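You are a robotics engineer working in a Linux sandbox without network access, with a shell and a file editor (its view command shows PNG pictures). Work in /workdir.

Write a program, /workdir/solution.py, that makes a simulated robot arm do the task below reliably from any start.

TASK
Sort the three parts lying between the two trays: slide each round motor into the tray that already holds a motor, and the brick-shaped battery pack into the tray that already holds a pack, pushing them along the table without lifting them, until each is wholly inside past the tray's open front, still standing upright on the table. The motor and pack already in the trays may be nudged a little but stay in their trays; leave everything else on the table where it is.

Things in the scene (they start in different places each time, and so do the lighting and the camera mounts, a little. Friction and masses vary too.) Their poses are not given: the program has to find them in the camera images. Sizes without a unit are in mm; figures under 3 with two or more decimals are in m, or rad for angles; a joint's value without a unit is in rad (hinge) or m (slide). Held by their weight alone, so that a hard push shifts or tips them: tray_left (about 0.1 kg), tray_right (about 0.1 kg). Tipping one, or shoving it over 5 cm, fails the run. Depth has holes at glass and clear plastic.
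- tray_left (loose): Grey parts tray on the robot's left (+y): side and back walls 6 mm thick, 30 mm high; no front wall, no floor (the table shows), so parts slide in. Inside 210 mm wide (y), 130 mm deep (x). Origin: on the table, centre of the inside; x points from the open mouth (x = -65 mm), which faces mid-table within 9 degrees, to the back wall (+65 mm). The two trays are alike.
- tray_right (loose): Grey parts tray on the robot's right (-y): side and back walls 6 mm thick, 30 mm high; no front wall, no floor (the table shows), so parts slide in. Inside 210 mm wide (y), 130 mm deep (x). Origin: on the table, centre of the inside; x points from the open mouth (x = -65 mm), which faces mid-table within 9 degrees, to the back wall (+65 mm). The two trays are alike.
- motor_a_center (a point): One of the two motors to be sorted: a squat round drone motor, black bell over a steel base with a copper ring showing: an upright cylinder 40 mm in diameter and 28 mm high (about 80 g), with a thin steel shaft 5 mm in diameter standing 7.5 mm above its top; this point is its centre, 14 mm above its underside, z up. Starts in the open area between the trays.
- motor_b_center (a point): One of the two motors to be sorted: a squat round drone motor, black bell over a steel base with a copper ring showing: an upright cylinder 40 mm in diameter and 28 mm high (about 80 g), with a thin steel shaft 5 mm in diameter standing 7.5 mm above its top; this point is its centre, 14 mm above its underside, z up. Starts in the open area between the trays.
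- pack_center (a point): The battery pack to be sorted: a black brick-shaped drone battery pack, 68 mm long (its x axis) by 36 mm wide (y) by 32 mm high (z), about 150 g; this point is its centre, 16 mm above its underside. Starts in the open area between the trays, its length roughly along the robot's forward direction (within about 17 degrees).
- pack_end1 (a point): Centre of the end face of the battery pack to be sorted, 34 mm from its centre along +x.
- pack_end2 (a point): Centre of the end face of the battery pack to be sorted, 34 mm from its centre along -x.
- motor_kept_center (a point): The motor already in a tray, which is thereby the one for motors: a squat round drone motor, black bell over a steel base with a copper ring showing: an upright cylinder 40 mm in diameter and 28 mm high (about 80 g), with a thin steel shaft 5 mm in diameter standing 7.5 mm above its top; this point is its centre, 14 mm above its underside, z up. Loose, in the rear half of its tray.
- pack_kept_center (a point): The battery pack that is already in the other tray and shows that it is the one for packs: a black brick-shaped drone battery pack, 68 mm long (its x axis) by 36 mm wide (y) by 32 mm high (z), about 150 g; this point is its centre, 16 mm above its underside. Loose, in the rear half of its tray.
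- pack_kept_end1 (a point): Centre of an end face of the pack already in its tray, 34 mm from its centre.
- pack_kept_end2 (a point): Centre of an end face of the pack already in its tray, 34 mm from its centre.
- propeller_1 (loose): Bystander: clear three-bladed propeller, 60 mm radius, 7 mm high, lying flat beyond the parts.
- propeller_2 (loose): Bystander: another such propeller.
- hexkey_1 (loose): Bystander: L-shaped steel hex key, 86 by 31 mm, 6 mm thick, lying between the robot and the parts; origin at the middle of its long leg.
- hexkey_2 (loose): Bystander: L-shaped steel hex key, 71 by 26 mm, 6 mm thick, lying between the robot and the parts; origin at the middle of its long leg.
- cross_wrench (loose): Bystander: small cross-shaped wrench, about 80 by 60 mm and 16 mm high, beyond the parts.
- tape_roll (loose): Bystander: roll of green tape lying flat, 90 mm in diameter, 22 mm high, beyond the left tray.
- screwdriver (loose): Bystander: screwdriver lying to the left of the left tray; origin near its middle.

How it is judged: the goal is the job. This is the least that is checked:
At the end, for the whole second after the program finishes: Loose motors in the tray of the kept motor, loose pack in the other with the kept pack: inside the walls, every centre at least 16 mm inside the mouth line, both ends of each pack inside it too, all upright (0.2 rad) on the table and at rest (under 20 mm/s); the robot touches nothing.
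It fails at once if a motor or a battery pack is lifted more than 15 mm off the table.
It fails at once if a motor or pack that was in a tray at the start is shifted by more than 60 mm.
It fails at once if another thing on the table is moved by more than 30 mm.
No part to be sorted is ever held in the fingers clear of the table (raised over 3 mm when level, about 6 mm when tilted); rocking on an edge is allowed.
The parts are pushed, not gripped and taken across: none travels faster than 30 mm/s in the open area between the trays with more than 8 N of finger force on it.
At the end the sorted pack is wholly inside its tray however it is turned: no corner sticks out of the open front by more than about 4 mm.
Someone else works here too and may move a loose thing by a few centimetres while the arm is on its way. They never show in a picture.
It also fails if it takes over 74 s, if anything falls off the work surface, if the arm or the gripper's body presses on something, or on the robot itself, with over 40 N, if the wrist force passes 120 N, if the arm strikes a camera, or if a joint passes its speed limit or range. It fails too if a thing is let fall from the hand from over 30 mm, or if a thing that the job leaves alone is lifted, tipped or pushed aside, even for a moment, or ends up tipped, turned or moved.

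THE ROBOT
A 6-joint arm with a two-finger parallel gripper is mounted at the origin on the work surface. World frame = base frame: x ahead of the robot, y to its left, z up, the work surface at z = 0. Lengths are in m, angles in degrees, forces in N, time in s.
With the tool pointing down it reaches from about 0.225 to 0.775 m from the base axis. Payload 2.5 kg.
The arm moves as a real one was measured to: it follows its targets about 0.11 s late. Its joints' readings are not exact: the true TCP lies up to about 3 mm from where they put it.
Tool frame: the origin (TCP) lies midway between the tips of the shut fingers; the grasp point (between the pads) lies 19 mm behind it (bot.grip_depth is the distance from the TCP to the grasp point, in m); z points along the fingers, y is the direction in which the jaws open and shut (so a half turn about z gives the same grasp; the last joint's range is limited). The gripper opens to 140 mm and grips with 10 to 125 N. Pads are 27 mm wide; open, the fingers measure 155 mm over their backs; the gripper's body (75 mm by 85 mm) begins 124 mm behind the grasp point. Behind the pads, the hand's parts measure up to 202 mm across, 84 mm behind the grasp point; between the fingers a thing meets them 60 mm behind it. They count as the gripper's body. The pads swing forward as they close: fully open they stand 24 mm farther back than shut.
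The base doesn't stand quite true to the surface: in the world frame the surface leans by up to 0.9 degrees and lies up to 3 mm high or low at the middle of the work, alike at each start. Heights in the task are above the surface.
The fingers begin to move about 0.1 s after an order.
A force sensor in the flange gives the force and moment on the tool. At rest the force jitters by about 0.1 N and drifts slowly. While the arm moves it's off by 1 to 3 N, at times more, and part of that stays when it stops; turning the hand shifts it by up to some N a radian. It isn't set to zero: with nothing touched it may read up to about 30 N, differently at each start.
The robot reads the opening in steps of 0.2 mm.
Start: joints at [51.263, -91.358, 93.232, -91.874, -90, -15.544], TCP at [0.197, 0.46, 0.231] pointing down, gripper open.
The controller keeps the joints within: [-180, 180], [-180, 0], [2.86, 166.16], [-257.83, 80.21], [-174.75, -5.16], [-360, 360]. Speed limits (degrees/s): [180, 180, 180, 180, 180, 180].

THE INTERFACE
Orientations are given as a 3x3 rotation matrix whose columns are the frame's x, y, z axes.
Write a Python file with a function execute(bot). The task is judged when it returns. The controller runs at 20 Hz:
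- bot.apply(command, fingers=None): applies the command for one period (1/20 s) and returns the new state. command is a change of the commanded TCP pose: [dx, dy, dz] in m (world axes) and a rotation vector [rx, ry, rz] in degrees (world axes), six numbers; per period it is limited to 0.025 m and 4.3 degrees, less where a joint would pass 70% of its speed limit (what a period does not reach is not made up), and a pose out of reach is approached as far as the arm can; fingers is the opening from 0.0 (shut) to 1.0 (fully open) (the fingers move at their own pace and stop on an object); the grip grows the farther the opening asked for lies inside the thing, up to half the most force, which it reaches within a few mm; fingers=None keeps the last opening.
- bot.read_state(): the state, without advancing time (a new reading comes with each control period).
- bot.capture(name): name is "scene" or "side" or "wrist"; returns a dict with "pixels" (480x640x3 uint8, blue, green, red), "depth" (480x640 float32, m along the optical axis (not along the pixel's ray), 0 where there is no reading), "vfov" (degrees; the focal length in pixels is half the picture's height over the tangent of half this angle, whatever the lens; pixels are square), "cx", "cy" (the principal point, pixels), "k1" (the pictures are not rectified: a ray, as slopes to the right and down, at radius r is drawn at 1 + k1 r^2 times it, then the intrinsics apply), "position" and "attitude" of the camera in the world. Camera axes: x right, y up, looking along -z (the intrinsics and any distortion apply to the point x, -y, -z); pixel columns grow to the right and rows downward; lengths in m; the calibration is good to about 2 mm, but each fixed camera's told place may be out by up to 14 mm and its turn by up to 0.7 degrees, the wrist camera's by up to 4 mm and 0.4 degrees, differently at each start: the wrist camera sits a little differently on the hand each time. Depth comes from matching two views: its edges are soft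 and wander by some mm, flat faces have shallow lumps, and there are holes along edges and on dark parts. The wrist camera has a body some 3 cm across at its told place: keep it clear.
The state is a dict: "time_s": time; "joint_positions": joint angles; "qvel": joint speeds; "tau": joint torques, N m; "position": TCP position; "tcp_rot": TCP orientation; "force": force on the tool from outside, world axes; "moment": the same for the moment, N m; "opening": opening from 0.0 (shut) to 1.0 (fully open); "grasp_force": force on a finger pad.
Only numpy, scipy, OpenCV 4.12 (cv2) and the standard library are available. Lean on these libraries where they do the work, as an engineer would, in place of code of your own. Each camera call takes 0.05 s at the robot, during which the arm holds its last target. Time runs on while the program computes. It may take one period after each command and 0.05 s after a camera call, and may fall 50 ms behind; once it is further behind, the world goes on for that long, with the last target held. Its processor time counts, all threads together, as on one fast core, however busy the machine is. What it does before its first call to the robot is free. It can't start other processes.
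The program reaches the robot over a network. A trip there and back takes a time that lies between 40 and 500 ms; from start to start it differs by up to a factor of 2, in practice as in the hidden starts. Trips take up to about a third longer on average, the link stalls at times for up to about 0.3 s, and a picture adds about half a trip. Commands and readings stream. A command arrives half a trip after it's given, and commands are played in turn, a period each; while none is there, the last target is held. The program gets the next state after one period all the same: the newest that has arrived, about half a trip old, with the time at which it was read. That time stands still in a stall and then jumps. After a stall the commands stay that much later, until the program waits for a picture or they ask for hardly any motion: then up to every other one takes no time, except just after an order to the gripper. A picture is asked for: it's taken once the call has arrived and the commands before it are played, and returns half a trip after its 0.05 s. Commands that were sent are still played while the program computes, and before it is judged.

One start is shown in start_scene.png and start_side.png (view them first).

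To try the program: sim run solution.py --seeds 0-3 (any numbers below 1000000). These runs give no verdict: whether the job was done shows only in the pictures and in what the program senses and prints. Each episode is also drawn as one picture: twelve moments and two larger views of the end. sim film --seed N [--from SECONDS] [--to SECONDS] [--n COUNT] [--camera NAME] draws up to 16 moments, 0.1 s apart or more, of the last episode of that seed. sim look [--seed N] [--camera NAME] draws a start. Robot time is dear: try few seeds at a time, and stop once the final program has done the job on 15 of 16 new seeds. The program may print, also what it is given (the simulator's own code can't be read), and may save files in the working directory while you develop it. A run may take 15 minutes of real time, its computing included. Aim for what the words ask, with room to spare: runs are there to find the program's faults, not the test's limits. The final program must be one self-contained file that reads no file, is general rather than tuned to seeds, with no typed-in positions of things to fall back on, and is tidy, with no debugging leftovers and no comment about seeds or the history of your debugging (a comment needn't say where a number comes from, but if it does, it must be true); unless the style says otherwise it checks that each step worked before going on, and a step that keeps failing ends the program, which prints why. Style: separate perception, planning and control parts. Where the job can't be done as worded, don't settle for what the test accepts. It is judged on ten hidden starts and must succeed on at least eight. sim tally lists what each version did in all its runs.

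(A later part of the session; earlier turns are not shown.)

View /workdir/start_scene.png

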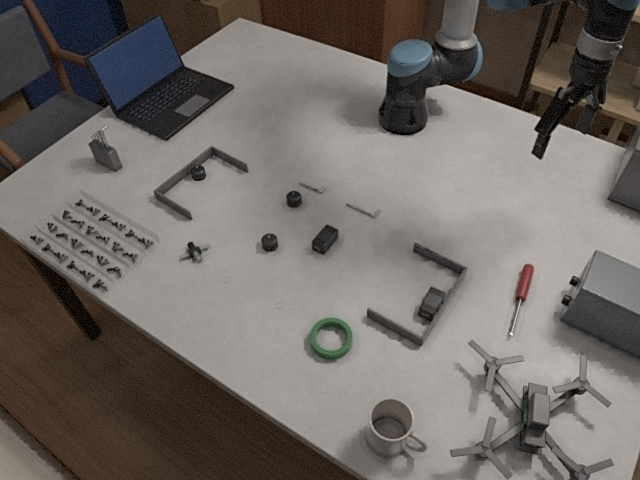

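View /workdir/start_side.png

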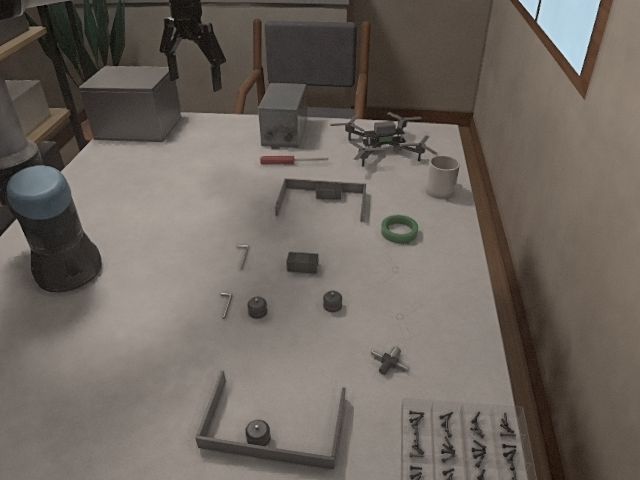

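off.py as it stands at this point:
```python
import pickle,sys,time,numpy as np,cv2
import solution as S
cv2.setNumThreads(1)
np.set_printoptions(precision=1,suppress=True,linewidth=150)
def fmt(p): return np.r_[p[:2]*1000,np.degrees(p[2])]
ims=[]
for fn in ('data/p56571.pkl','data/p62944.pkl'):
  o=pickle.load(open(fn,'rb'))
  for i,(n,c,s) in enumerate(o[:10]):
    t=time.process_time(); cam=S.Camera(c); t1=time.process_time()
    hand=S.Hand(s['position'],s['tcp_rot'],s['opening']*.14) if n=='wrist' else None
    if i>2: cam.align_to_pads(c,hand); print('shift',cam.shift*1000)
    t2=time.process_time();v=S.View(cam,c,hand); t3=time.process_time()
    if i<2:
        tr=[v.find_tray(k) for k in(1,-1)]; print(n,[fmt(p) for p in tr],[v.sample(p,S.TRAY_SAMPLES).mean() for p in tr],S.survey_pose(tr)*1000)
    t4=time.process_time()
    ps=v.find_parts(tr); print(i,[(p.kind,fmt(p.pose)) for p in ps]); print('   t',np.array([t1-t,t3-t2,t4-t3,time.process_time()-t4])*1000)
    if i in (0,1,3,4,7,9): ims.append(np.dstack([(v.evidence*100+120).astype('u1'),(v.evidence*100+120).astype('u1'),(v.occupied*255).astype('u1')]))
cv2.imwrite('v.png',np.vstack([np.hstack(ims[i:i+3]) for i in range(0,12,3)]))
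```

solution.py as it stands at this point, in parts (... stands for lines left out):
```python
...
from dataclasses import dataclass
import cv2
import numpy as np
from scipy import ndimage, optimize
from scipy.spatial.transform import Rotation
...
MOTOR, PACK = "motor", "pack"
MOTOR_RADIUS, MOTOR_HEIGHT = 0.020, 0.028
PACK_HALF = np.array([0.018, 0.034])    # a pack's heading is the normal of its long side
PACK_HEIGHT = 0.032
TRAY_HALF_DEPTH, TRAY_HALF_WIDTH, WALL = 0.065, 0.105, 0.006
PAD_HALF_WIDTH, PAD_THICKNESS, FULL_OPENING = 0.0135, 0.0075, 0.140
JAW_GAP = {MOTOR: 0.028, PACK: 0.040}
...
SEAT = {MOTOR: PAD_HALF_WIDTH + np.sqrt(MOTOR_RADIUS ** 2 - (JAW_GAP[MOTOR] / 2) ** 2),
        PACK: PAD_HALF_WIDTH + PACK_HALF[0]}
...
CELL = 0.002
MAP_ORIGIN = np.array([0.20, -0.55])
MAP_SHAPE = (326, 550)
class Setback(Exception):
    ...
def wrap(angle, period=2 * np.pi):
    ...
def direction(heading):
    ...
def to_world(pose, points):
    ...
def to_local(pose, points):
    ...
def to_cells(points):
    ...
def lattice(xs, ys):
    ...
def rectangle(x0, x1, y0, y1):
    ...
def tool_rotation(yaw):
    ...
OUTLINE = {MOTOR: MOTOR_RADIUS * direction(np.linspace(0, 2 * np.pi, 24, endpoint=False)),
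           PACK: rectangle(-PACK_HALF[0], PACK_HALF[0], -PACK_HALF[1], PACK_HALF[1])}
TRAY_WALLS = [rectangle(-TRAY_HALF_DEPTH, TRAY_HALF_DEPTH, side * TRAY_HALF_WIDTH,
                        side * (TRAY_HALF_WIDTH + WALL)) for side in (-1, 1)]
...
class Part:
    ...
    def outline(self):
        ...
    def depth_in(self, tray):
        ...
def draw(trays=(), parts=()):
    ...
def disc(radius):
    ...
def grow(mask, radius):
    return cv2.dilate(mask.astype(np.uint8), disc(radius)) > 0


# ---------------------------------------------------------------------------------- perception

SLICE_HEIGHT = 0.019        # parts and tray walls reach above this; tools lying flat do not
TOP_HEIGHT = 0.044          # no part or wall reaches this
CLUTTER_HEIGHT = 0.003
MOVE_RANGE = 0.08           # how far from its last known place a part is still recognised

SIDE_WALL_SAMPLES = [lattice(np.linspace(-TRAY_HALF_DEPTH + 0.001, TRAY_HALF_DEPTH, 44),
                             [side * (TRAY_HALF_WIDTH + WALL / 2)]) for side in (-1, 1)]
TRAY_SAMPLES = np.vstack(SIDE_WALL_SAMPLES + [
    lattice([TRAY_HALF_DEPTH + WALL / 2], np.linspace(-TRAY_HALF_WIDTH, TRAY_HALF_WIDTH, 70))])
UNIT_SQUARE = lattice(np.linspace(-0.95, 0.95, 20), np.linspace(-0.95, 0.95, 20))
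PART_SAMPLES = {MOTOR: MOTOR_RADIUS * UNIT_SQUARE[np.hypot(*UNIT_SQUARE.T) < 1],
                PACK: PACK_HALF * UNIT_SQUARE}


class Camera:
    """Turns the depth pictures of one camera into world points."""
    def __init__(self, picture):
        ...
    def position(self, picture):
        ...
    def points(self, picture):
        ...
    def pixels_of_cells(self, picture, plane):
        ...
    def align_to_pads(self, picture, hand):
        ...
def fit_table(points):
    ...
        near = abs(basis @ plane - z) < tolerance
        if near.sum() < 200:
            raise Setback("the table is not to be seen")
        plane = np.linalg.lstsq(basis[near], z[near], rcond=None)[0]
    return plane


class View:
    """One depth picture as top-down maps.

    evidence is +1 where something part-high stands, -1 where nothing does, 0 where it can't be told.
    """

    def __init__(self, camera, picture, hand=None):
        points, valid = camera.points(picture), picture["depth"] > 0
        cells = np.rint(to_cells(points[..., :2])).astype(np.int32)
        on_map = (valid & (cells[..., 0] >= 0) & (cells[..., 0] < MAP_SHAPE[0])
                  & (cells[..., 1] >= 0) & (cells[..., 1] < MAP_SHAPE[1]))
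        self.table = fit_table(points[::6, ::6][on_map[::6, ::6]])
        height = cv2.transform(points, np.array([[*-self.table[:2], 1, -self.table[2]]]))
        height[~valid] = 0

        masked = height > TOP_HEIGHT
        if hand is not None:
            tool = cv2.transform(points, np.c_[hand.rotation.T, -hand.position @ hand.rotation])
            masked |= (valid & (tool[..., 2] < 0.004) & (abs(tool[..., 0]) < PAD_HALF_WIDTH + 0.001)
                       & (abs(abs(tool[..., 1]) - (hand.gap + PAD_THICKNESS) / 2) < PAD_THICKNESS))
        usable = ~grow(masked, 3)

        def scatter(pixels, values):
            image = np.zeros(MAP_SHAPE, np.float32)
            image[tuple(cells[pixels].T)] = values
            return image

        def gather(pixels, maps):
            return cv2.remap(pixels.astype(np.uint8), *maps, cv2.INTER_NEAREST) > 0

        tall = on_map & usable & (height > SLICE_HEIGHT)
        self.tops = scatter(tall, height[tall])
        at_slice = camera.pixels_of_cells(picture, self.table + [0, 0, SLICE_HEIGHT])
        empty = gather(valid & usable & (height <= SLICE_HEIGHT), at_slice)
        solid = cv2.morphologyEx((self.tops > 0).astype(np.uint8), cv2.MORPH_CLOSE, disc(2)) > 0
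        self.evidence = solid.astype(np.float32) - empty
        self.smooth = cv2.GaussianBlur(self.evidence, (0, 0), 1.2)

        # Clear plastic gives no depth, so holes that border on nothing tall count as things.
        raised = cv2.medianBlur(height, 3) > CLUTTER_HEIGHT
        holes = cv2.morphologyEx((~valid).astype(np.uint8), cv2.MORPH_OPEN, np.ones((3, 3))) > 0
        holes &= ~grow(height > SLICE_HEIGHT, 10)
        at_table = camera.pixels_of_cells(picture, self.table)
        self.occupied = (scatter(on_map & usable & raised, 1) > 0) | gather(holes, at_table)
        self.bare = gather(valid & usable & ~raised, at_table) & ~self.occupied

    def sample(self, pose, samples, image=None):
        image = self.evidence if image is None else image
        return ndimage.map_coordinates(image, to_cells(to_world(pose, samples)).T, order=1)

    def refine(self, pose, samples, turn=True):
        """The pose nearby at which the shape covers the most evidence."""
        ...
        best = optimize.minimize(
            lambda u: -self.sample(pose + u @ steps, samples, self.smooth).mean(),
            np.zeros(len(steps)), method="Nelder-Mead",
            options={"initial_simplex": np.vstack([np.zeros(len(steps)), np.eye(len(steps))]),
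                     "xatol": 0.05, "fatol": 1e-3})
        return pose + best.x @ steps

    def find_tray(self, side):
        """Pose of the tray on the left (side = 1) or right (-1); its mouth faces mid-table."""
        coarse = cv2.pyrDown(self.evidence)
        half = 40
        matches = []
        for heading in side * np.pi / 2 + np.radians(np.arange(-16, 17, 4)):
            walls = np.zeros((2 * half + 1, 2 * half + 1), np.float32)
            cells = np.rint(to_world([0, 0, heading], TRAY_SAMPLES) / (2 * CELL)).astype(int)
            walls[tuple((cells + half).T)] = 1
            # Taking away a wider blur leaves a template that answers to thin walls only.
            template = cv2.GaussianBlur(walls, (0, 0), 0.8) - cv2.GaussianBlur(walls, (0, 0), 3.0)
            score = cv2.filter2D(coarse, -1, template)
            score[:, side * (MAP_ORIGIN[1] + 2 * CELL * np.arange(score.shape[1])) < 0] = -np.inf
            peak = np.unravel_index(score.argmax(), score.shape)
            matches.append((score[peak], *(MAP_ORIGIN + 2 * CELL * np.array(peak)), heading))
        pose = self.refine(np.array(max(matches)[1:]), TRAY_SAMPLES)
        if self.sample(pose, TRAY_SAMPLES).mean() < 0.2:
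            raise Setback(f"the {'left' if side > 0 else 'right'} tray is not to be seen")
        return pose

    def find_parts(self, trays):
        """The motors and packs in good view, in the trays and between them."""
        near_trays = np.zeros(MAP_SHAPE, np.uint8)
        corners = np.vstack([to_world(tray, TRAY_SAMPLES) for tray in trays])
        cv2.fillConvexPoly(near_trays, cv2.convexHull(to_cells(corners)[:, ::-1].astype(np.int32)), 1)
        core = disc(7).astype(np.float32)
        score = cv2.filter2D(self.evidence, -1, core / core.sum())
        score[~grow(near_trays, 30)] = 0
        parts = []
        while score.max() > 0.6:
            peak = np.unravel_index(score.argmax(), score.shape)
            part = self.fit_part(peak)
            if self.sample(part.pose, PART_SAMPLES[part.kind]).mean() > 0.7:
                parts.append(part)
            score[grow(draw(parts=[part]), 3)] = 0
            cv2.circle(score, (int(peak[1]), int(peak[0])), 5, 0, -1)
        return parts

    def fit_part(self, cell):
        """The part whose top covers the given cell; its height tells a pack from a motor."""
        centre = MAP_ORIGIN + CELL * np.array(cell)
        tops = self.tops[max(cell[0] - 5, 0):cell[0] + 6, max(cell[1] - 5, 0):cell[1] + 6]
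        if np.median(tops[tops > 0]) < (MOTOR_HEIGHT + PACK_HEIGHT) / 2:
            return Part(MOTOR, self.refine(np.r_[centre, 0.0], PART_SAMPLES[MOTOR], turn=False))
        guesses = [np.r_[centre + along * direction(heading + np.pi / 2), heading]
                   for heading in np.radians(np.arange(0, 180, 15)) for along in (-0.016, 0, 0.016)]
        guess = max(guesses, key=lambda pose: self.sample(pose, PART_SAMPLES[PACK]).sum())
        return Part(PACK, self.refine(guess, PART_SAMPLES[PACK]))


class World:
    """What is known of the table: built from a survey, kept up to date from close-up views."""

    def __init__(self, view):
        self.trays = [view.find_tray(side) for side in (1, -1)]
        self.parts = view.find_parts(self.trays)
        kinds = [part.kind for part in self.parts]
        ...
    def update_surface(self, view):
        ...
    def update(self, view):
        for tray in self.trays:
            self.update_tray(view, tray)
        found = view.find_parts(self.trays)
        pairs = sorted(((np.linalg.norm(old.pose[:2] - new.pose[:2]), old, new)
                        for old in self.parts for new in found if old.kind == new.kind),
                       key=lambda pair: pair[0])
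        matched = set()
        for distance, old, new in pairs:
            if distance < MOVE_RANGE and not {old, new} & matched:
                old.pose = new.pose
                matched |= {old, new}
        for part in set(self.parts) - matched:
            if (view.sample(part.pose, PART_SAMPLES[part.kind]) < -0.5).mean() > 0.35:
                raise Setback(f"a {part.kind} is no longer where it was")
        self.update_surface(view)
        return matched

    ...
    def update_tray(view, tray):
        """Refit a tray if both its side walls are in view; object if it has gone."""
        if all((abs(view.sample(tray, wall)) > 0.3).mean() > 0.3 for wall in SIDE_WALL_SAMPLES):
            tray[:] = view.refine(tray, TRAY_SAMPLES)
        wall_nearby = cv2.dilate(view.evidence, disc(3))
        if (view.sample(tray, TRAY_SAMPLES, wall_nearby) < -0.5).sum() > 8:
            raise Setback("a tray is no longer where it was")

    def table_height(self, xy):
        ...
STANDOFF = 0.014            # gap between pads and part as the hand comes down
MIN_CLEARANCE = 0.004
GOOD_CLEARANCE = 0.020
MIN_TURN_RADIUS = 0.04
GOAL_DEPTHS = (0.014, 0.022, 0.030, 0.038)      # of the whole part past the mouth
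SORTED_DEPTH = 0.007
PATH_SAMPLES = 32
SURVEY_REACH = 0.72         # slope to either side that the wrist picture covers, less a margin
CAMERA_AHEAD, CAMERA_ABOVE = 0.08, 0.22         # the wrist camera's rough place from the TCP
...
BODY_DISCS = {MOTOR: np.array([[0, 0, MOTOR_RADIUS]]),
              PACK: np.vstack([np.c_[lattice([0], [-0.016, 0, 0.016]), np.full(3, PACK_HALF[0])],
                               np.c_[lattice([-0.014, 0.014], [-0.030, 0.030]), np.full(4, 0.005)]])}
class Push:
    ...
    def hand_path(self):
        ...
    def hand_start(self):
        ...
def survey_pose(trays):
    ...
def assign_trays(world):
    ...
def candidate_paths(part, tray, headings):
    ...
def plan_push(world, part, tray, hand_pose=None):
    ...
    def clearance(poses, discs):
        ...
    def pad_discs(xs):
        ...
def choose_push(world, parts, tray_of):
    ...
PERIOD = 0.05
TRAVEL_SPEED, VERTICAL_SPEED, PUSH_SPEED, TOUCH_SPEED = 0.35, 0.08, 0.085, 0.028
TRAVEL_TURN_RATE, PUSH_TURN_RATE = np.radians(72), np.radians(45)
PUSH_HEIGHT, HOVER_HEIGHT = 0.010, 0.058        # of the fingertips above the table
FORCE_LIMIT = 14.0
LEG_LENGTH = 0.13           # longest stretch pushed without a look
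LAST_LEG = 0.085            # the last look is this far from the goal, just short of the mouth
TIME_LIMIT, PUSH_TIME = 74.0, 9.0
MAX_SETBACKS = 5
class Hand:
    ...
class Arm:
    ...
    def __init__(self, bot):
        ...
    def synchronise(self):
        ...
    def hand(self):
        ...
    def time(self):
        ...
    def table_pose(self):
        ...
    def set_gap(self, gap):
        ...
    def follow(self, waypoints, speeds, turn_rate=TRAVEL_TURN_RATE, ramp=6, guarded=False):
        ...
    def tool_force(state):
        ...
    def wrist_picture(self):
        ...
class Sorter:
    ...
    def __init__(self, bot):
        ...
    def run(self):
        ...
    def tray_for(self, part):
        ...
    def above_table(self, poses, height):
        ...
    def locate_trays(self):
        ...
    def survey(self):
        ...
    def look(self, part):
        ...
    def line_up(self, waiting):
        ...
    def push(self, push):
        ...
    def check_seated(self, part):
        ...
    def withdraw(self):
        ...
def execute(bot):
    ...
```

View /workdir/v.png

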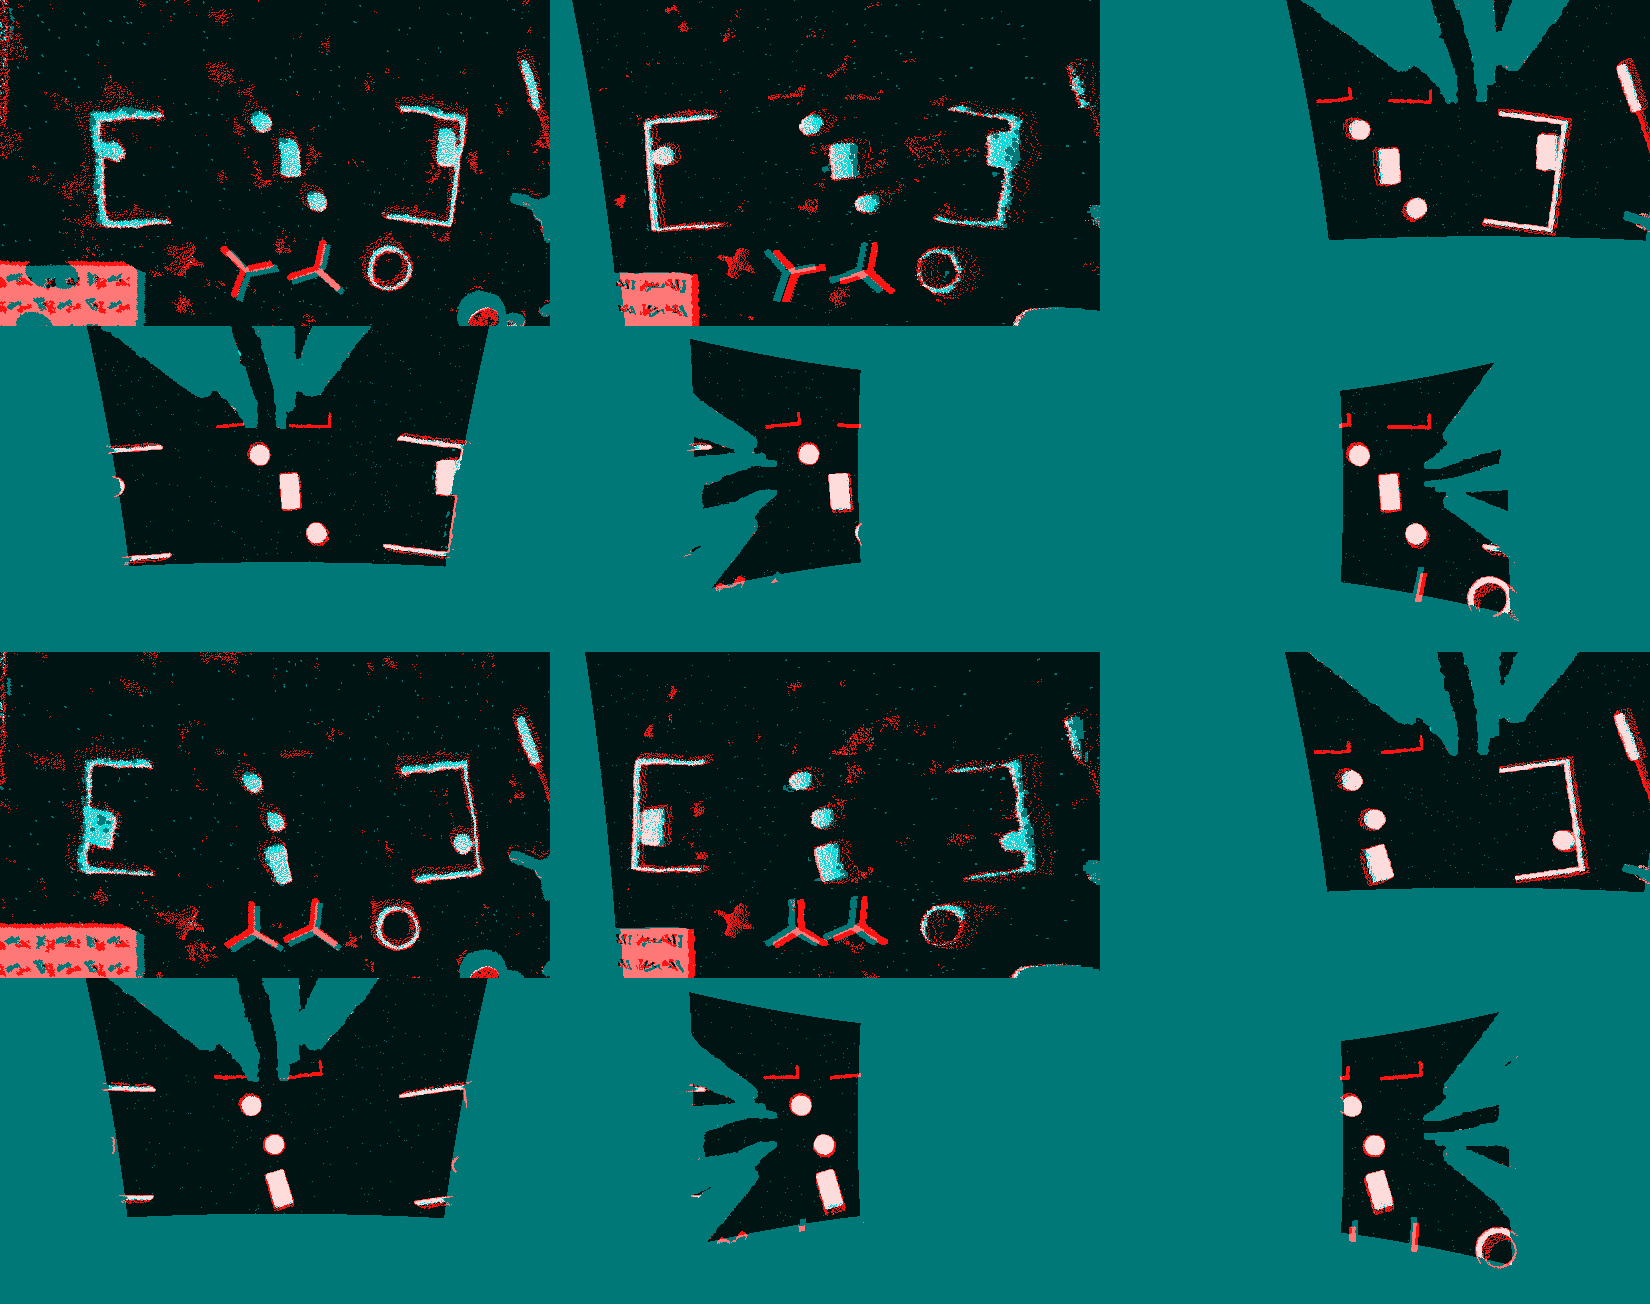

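```bash
cd /workdir; python3 - <<'E'
s=open('solution.py').read()
a=s.index('    def sample(self, pose'); b=s.index('class World:')
s=s[:a]+'''    def find_tray(self, side):
        """Pose of the tray on the left (side = 1) or right (-1); its mouth faces mid-table."""
        first = MAP_SHAPE[1] // 2 if side > 0 else 0
        coarse = cv2.pyrDown(self.evidence[:, first:first + MAP_SHAPE[1] // 2])
        half = 40
        matches = []
        for heading in side * np.pi / 2 + np.radians(np.arange(-15, 16, 5)):
            walls = np.zeros((2 * half + 1, 2 * half + 1), np.float32)
            cells = np.rint(to_world([0, 0, heading], TRAY_SAMPLES) / (2 * CELL)).astype(int)
            walls[tuple((cells + half).T)] = 1
            # Taking away a wider blur leaves a template that answers to thin walls only.
            template = cv2.GaussianBlur(walls, (0, 0), 0.8) - cv2.GaussianBlur(walls, (0, 0), 3.0)
            _, score, _, (col, row) = cv2.minMaxLoc(cv2.filter2D(coarse, -1, template))
            matches.append((score, *(MAP_ORIGIN + CELL * np.array([2 * row, 2 * col + first])), heading))
        pose = refine(self.evidence, np.array(max(matches)[1:]), TRAY_SAMPLES)
        if sample(self.evidence, pose, TRAY_SAMPLES).mean() < 0.2:
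            raise Setback(f"the {'left' if side > 0 else 'right'} tray is not to be seen")
        return pose

    def find_parts(self, trays):
        """The motors and packs in good view, in the trays and between them."""
        corners = to_cells(np.vstack([to_world(tray, TRAY_SAMPLES) for tray in trays]))
        hull = cv2.convexHull(corners[:, ::-1].astype(np.int32))
        region = cv2.fillConvexPoly(np.zeros(MAP_SHAPE, np.uint8), hull, 1)
        cv2.polylines(region, [hull], True, 1, thickness=int(2 * MOVE_RANGE / CELL))
        unexplained = np.where(grow(draw(trays), 1) | (region == 0), np.float32(-1), self.evidence)
        core = disc(7).astype(np.float32)
        parts = []
        while True:
            _, score, _, peak = cv2.minMaxLoc(cv2.filter2D(unexplained, -1, core / core.sum()))
            if score < 0.6:
                return parts
            part = self.fit_part(unexplained, peak[::-1])
            if sample(unexplained, part.pose, PART_SAMPLES[part.kind]).mean() > 0.65:
                parts.append(part)
            unexplained[draw(parts=[part]) > 0] = -1
            cv2.circle(unexplained, peak, 4, -1, -1)

    def fit_part(self, evidence, cell):
        """The part whose top covers the given cell; its height tells a pack from a motor."""
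        centre = MAP_ORIGIN + CELL * np.array(cell)
        tops = self.tops[max(cell[0] - 5, 0):cell[0] + 6, max(cell[1] - 5, 0):cell[1] + 6]
        if np.median(tops[tops > 0]) < (MOTOR_HEIGHT + PACK_HEIGHT) / 2:
            return Part(MOTOR, refine(evidence, np.r_[centre, 0.0], PART_SAMPLES[MOTOR], turn=False))
        guesses = [np.r_[centre + along * direction(heading + np.pi / 2), heading]
                   for heading in np.radians(np.arange(0, 180, 15)) for along in (-0.016, 0, 0.016)]
        guess = max(guesses, key=lambda pose: sample(evidence, pose, PART_SAMPLES[PACK]).sum())
        return Part(PACK, refine(evidence, guess, PART_SAMPLES[PACK]))


'''+s[b:]
s=s.replace('''class View:
''','''def sample(image, pose, samples):
    """A map's values at a shape's sample points."""
    return ndimage.map_coordinates(image, to_cells(to_world(pose, samples)).T, order=1)


def refine(evidence, pose, samples, turn=True):
    """The pose nearby at which a shape covers the most evidence."""
    smooth = cv2.GaussianBlur(evidence, (0, 0), 1.2)
    steps = np.diag([0.003, 0.003, 0.04])[:3 if turn else 2]
    simplex = np.vstack([np.zeros(len(steps)), np.eye(len(steps))])
    best = optimize.minimize(lambda u: -sample(smooth, pose + u @ steps, samples).mean(), simplex[0],
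                             method="Nelder-Mead",
                             options={"initial_simplex": simplex, "xatol": 0.05, "fatol": 1e-3})
    return pose + best.x @ steps


class View:
''')
s=s.replace("        self.smooth = cv2.GaussianBlur(self.evidence, (0, 0), 1.2)\n","")
s=s.replace("view.sample(part.pose,","sample(view.evidence, part.pose,").replace("view.sample(tray, wall)","sample(view.evidence, tray, wall)").replace("view.refine(tray,","refine(view.evidence, tray,").replace("view.sample(tray, TRAY_SAMPLES, wall_nearby)","sample(wall_nearby, tray, TRAY_SAMPLES)")
s=s.replace("np.linspace(-0.95, 0.95, 20), np.linspace(-0.95, 0.95, 20)","np.linspace(-0.96, 0.96, 25), np.linspace(-0.96, 0.96, 25)")
open('solution.py','w').write(s)
E
cat > hook.py <<'E'


# ---- development recorder
import pickle, time
_exec=execute
def execute(bot):
    np.set_printoptions(precision=1,suppress=True,linewidth=200)
    rec=[]; F=lambda p: np.r_[p[:2]*1000,np.degrees(p[2])]
    cap=bot.capture
    class B:
        apply=staticmethod(bot.apply); read_state=staticmethod(bot.read_state)
        @staticmethod
        def capture(n):
            c=cap(n); rec.append((n,c,bot.read_state())); return c
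    def wrapm(name,after):
        f=getattr(Sorter,name)
        def g(self,*a):
            r=f(self,*a); print('%5.1f'%self.arm.time(),name,after(self,r,*a)); return r
        setattr(Sorter,name,g)
    W=lambda s:' '.join('%s%s'%(p.kind[0],F(p.pose)) for p in s.world.parts)+' T '+' '.join(str(F(t)) for t in s.world.trays)
    wrapm('survey',lambda s,r:W(s)+' shift %s'%(s.camera.shift*1000))
    wrapm('look',lambda s,r,p:'%s rel %s %.1f hand %s T %s'%(p.kind,to_local(s.arm.table_pose(),p.pose[:2])*1000,np.degrees(wrap(p.pose[2]-s.arm.pose[3],np.pi)) if p.kind==PACK else 0,F(s.arm.table_pose()),F(s.tray_for(p))))
    wrapm('line_up',lambda s,r,w:'%s %s -> %s cost %.2f'%(r.part.kind,F(r.path[0]),F(r.path[-1]),r.cost))
    try: _exec(B)
    finally:
        pickle.dump(rec,open('data/r%05d.pkl'%(int(abs(rec[0][1]['position'][0])*1e7)%100000),'wb')); print('rec',int(abs(rec[0][1]['position'][0])*1e7)%100000)
E
cat > dev.sh <<'E'
cat solution.py hook.py > dev.py; sim run dev.py --seeds $1
E
sed -i 's/v.sample(p,/S.sample(v.evidence,p,/' off.py; python3 off.py | tail -32; sh dev.sh 0-1
```

```text
shift [0.4 1.  0.2]
9 [('motor', array([458.2, -32.4,   0. ])), ('pack', array([531.5,  28. ,  94.6])), ('motor', array([615.2,  80.8,   0. ]))]
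   t [ 61.4  25.4   0.  186.7]
scene [array([538.8, 326.9,  97.8]), array([ 530.5, -308.7,  -93.1])] [np.float32(0.8362734), np.float32(0.8525238)] [456.8  13.1 373.1]
0 [('pack', array([ 551.9, -347.4,   89.7])), ('motor', array([582.4, 374.8,   0. ])), ('pack', array([623. ,   7. , 106.4]))]
   t [ 67.1  26.2 145.9 295.3]
side [array([536.9, 325.6,  97.6]), array([ 526.6, -310.6,  -91.3])] [np.float32(0.60596174), np.float32(0.967108)] [454.8  13.  371.2]
1 [('motor', array([456.8, -50. ,   0. ])), ('pack', array([ 549.5, -346.1,   85.7])), ('motor', array([531.2,  -6.7,   0. ])), ('motor', array([578., 375.,   0.])), ('pack', array([620.6,   5.9, 103.4]))]
   t [ 60.8  21.3 145.2 284.6]
2 []
   t [62.9 24.8  0.  43.2]
shift [4.2 0.1 0. ]
3 [('motor', array([456.3, -47.2,   0. ])), ('motor', array([533.8,  -1.6,   0. ])), ('motor', array([575.9, 375. ,   0. ])), ('pack', array([622.1,   6.6, 106.3]))]
   t [ 62.   26.6   0.  238.7]
shift [4.2 0.1 0. ]
4 [('motor', array([454.4, -48. ,   0. ])), ('motor', array([531.9,  -1.9,   0. ])), ('pack', array([620.2,   7.8, 106.7]))]
   t [ 61.   27.7   0.  185.7]
shift [4.1 0.1 0. ]
5 [('motor', array([452., -48.,   0.])), ('motor', array([530.,  -2.,   0.])), ('pack', array([ 549.7, -344.7,   87.5])), ('pack', array([617.5,   9.5, 107.1]))]
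   t [ 60.7  32.6   0.  237.4]
shift [4.1 0.  0. ]
6 [('motor', array([453.8, -48.8,   0. ])), ('motor', array([531.9,  -2.8,   0. ])), ('pack', array([621. ,   7.4, 106.3]))]
   t [ 60.5  27.6   0.  188. ]
shift [4.2 0.2 0.1]
7 [('motor', array([454.1, -48.5,   0. ])), ('motor', array([532.1,  -2.8,   0. ])), ('pack', array([621.9,   7.9, 106.3]))]
   t [ 60.9  29.2   0.  187.9]
shift [4.  0.4 0.1]
8 [('motor', array([455.6, -48.6,   0. ])), ('motor', array([534. ,  -2.3,   0. ])), ('pack', array([621.8,   5.8, 106.3]))]
   t [ 61.   27.9   0.  189.4]
shift [4.  0.1 0. ]
9 [('motor', array([455.9, -47.6,   0. ])), ('motor', array([533.9,  -1.6,   0. ])), ('pack', array([623. ,   7.8, 106. ]))]
   t [ 61.9  32.1   0.  186.4]
seed 0: ran (39.15 s, 2.71 s of it while the program computed)
  peaks (forces smoothed over 0.04 s; joint_speed as a share of its limit): {'wrist_N': 1.3, 'joint_speed': 0.46}
  printed:
      2.9 survey m[457.2 -30.7   0. ] p[502.3 343.2  86.6] p[529.3  29.4  94.8] m[ 520.  -325.6    0. ] m[612.9  82.4   0. ] T [539.7 297.5  82.5] [ 553.8 -284.7  -85.5] shift [0.3 1.  0.2]
      5.1 look pack rel [42.7 -0.9] 0.1 hand [533.1 -15.9  94.8] T [539.7 297.5  82.5]
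      5.1 line_up pack [530.4  26.7  94.8] -> [548.3 279.2  82.5] cost 0.28
      8.1 look pack rel [30.9 -0.3] 0.2 hand [527.8  76.8  87.3] T [539.7 297.5  82.5]
      9.8 look pack rel [30.9 -0.3] 0.2 hand [532.7 160.2  83.6] T [542.  294.4  82.3]
     14.0 survey m[456.4 -31.3   0. ] p[501.2 343.9  86.1] m[ 518.8 -324.     0. ] p[542.2 280.4  83.7] m[612.   82.3   0. ] T [539.3 297.7  82.1] [ 553.6 -284.6  -85.7] shift [0.3 1.  0.2]
     15.9 look motor rel [42.9  0.9] 0.0 hand [444.7   8.8 -73.7] T [ 553.6 -284.6  -85.7]
     15.9 line_up motor [457.6 -32.1 -73.7] -> [ 495.4 -265.9  -85.7] cost 0.30
     18.9 look motor rel [27.2 -0.3] 0.0 hand [468.4 -71.7 -78.6] T [ 553.6 -284.6  -85.7]
     20.6 look motor rel [27.7 -0.4] 0.0 hand [ 484.  -152.1  -81.7] T [ 552.5 -284.4  -86. ]
     24.6 survey p[501.7 344.2  84.9] m[ 502.  -262.4    0. ] m[ 519.2 -324.6    0. ] p[542.1 280.5  84.6] m[612.   82.7   0. ] T [539.4 297.7  82. ] [ 553.7 -284.2  -85.6] shift [0.3 1.  0.2]
     26.8 look motor rel [44.2  3.5] 0.0 hand [617.5 124.1 -97.6] T [ 553.7 -284.2  -85.6]
     26.9 line_up motor [615.1  79.8 -97.6] -> [ 608.4 -265.   -85.6] cost 0.37
     30.0 look motor rel [27.4  0.2] 0.0 hand [609.2  30.  -94.4] T [ 553.7 -284.2  -85.6]
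     31.8 look motor rel [27.1 -0.4] 0.0 hand [603.3 -56.2 -91.7] T [ 553.7 -284.2  -85.6]
     33.6 look motor rel [27.5 -0.4] 0.0 hand [ 601.6 -150.1  -88.5] T [ 553.7 -284.2  -85.6]
     37.8 survey p[501.8 343.6  85.8] m[ 501.6 -262.5    0. ] m[ 519.7 -324.2    0. ] p[542.4 280.   83.3] m[ 606.4 -261.6    0. ] T [539.2 297.3  82.3] [ 553.7 -284.7  -85.6] shift [0.3 1.  0.2]
    Sorted. Past the mouth, in mm: pack 86, motor 19, motor 82, pack 30, motor 26.
    rec 65712
seed 1: ran (40.69 s, 2.56 s of it while the program computed)
  peaks (forces smoothed over 0.04 s; joint_speed as a share of its limit): {'wrist_N': 1.32, 'joint_speed': 0.47}
  printed:
      3.0 survey m[454.  -48.2   0. ] m[531.2  -1.9   0. ] p[ 552.3 -346.7   86.6] m[572.5 376.1   0. ] p[619.    7.3 107.3] T [532.4 330.3  98.2] [ 528.7 -310.9  -91.1] shift [4.3 0.2 0.1]
      5.3 look motor rel [40.6 -1.5] 0.0 hand [537.2 -43.3  98.2] T [532.4 330.3  98.2]
      5.3 line_up motor [532.8  -2.8  98.2] -> [487.8 308.7  98.2] cost 0.32
      8.6 look motor rel [27.5 -0.3] 0.0 hand [520.8  80.2  98.2] T [532.4 330.3  98.2]
     10.7 look motor rel [27.2 -0.2] 0.0 hand [503.9 197.1  98.2] T [532.4 330.3  98.2]
     15.0 survey m[454.  -48.6   0. ] m[484.4 308.    0. ] p[ 551.9 -346.7   88.1] m[572.4 375.2   0. ] p[619.5   7.6 107.4] T [532.4 330.4  98.3] [ 528.2 -310.8  -90.8] shift [4.3 0.2 0.1]
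     16.9 look pack rel [45.6 -0.1] -1.0 hand [605.9  51.1 -72.6] T [ 528.2 -310.8  -90.8]
     16.9 line_up pack [619.4   7.5 -73.6] -> [ 576.2 -286.5  -90.8] cost 0.43
     20.1 look pack rel [30.5 -0.1] -0.3 hand [ 626.1  -64.4 -101.8] T [ 528.2 -310.8  -90.8]
     22.1 look pack rel [30.7 -0.2] 0.3 hand [ 596.4 -170.  -108.1] T [ 528.2 -310.8  -90.8]
     26.4 survey m[454.  -48.3   0. ] m[484.  308.3   0. ] p[ 552.2 -346.4   87.6] p[ 580.7 -287.2   88.7] m[573.  375.5   0. ] T [532.4 330.5  98.1] [ 528. -310.  -90.] shift [4.3 0.2 0.1]
     28.2 look motor rel [41.9 -0.5] 0.0 hand [441.9 -88.3  73.1] T [532.4 330.5  98.1]
     28.2 line_up motor [454.6 -48.4  73.1] -> [556.5 318.8  80.9] cost 0.45
     31.3 look motor rel [27.1 -0.3] 0.0 hand [475.7  19.1  72.2] T [532.4 330.5  98.1]
     33.1 look motor rel [27.1 -0.2] 0.0 hand [503.  106.   74.1] T [532.4 330.5  98.1]
     35.0 look motor rel [27.1 -0.2] 0.0 hand [530.9 207.3  76.9] T [532.4 330.5  98.1]
     39.4 survey m[484.4 308.4   0. ] p[ 552.  -346.8   86.6] m[543.7 317.1   0. ] p[ 581.  -287.3   88. ] m[572.4 375.4   0. ] T [532.3 330.5  98.3] [ 528.7 -310.4  -91.3] shift [4.3 0.2 0.1]
    Sorted. Past the mouth, in mm: motor 30, pack 82, motor 30, pack 22, motor 84.
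    rec 29445
seed 0 drawn, picture: /workdir/pics/film_4_0.png
seed 1 drawn, picture: /workdir/pics/film_4_1.png
2 run
```

View /workdir/pics/film_4_1.png

```bash
cd /workdir; cat > rv.py <<'E'
import pickle,sys,numpy as np,cv2
import solution as S
o=pickle.load(open('data/r%s.pkl'%sys.argv[1],'rb')); cam=None; rows=[]
for i,(n,c,s) in enumerate(o):
    if n!='wrist': continue
    hand=S.Hand(s['position'],s['tcp_rot'],s['opening']*.14)
    if cam is None: cam=S.Camera(c); cam.align_to_pads(c,hand)
    v=S.View(cam,c,hand)
    try:
        if s['position'][2]>.2: w=S.World(v)
        else: w.update(v)
    except S.Setback as e: print(i,e)
    if str(i) in sys.argv[2:]:
        im=np.dstack([(v.evidence*100+120).astype('u1')]*3); im[w.clutter]=(0,0,255)
        im=cv2.resize(im,None,fx=3,fy=3,interpolation=cv2.INTER_NEAREST)
        for p in [S.to_world(t,k) for t in w.trays for k in S.TRAY_WALLS]+[p.outline() for p in w.parts]:
            cv2.polylines(im,[np.int32(S.to_cells(p)[:,::-1]*3+1.5)],True,(0,200,0))
        rows.append(np.hstack([c['pixels'],cv2.resize(im[150:870,150:1500],(900,480),interpolation=cv2.INTER_AREA)]))
cv2.imwrite('v.png',np.vstack(rows))
E
python3 rv.py 29445 1 4 8 14
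```

View /workdir/v.png

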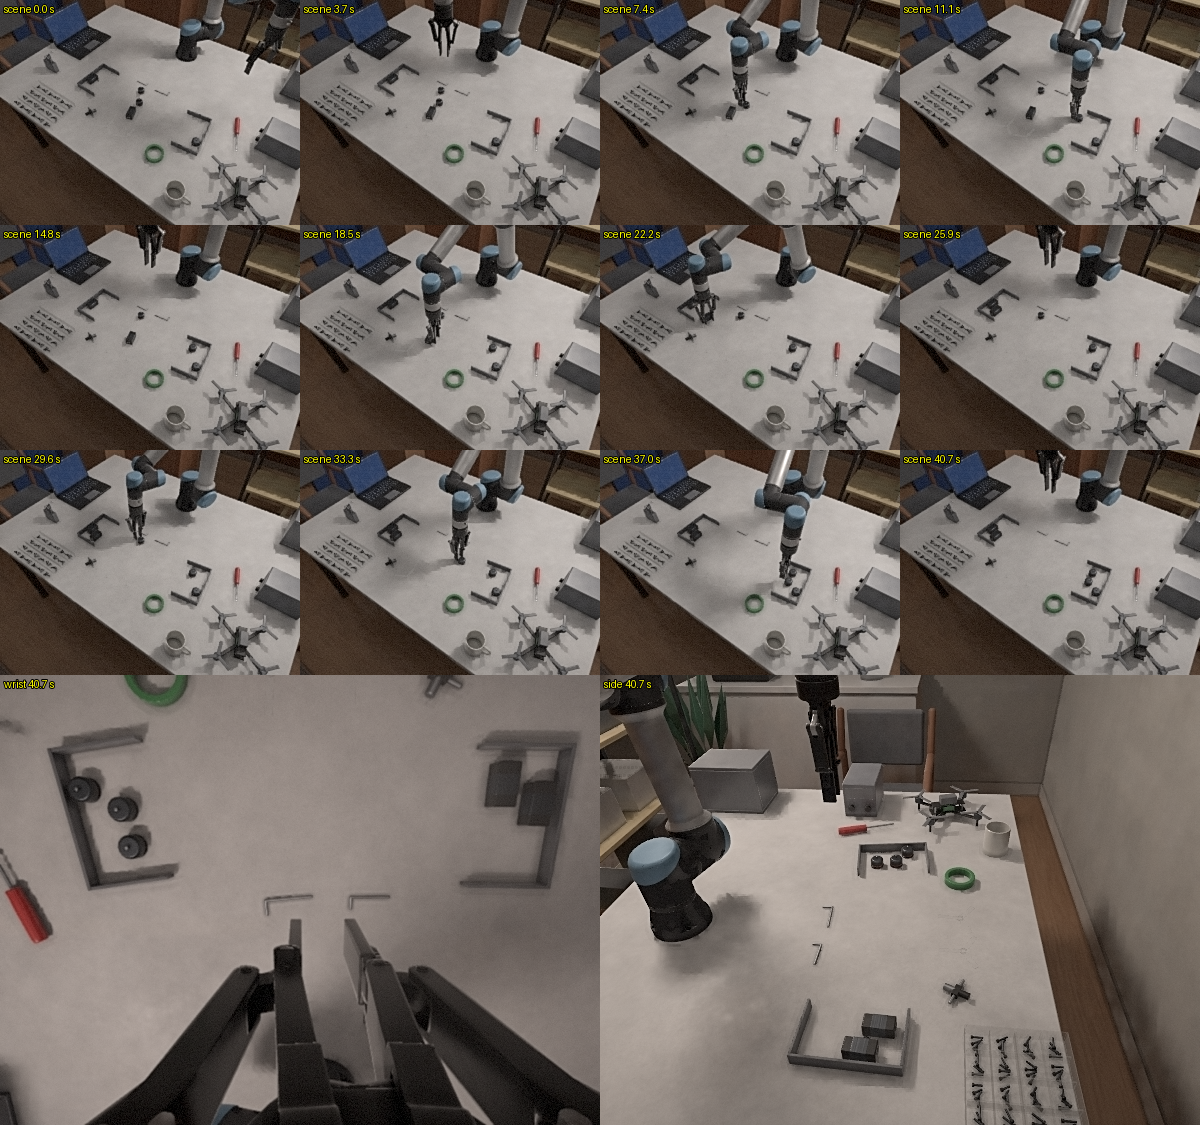

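```text
3 a motor is no longer where it was
7 a pack is no longer where it was
11 a motor is no longer where it was
```

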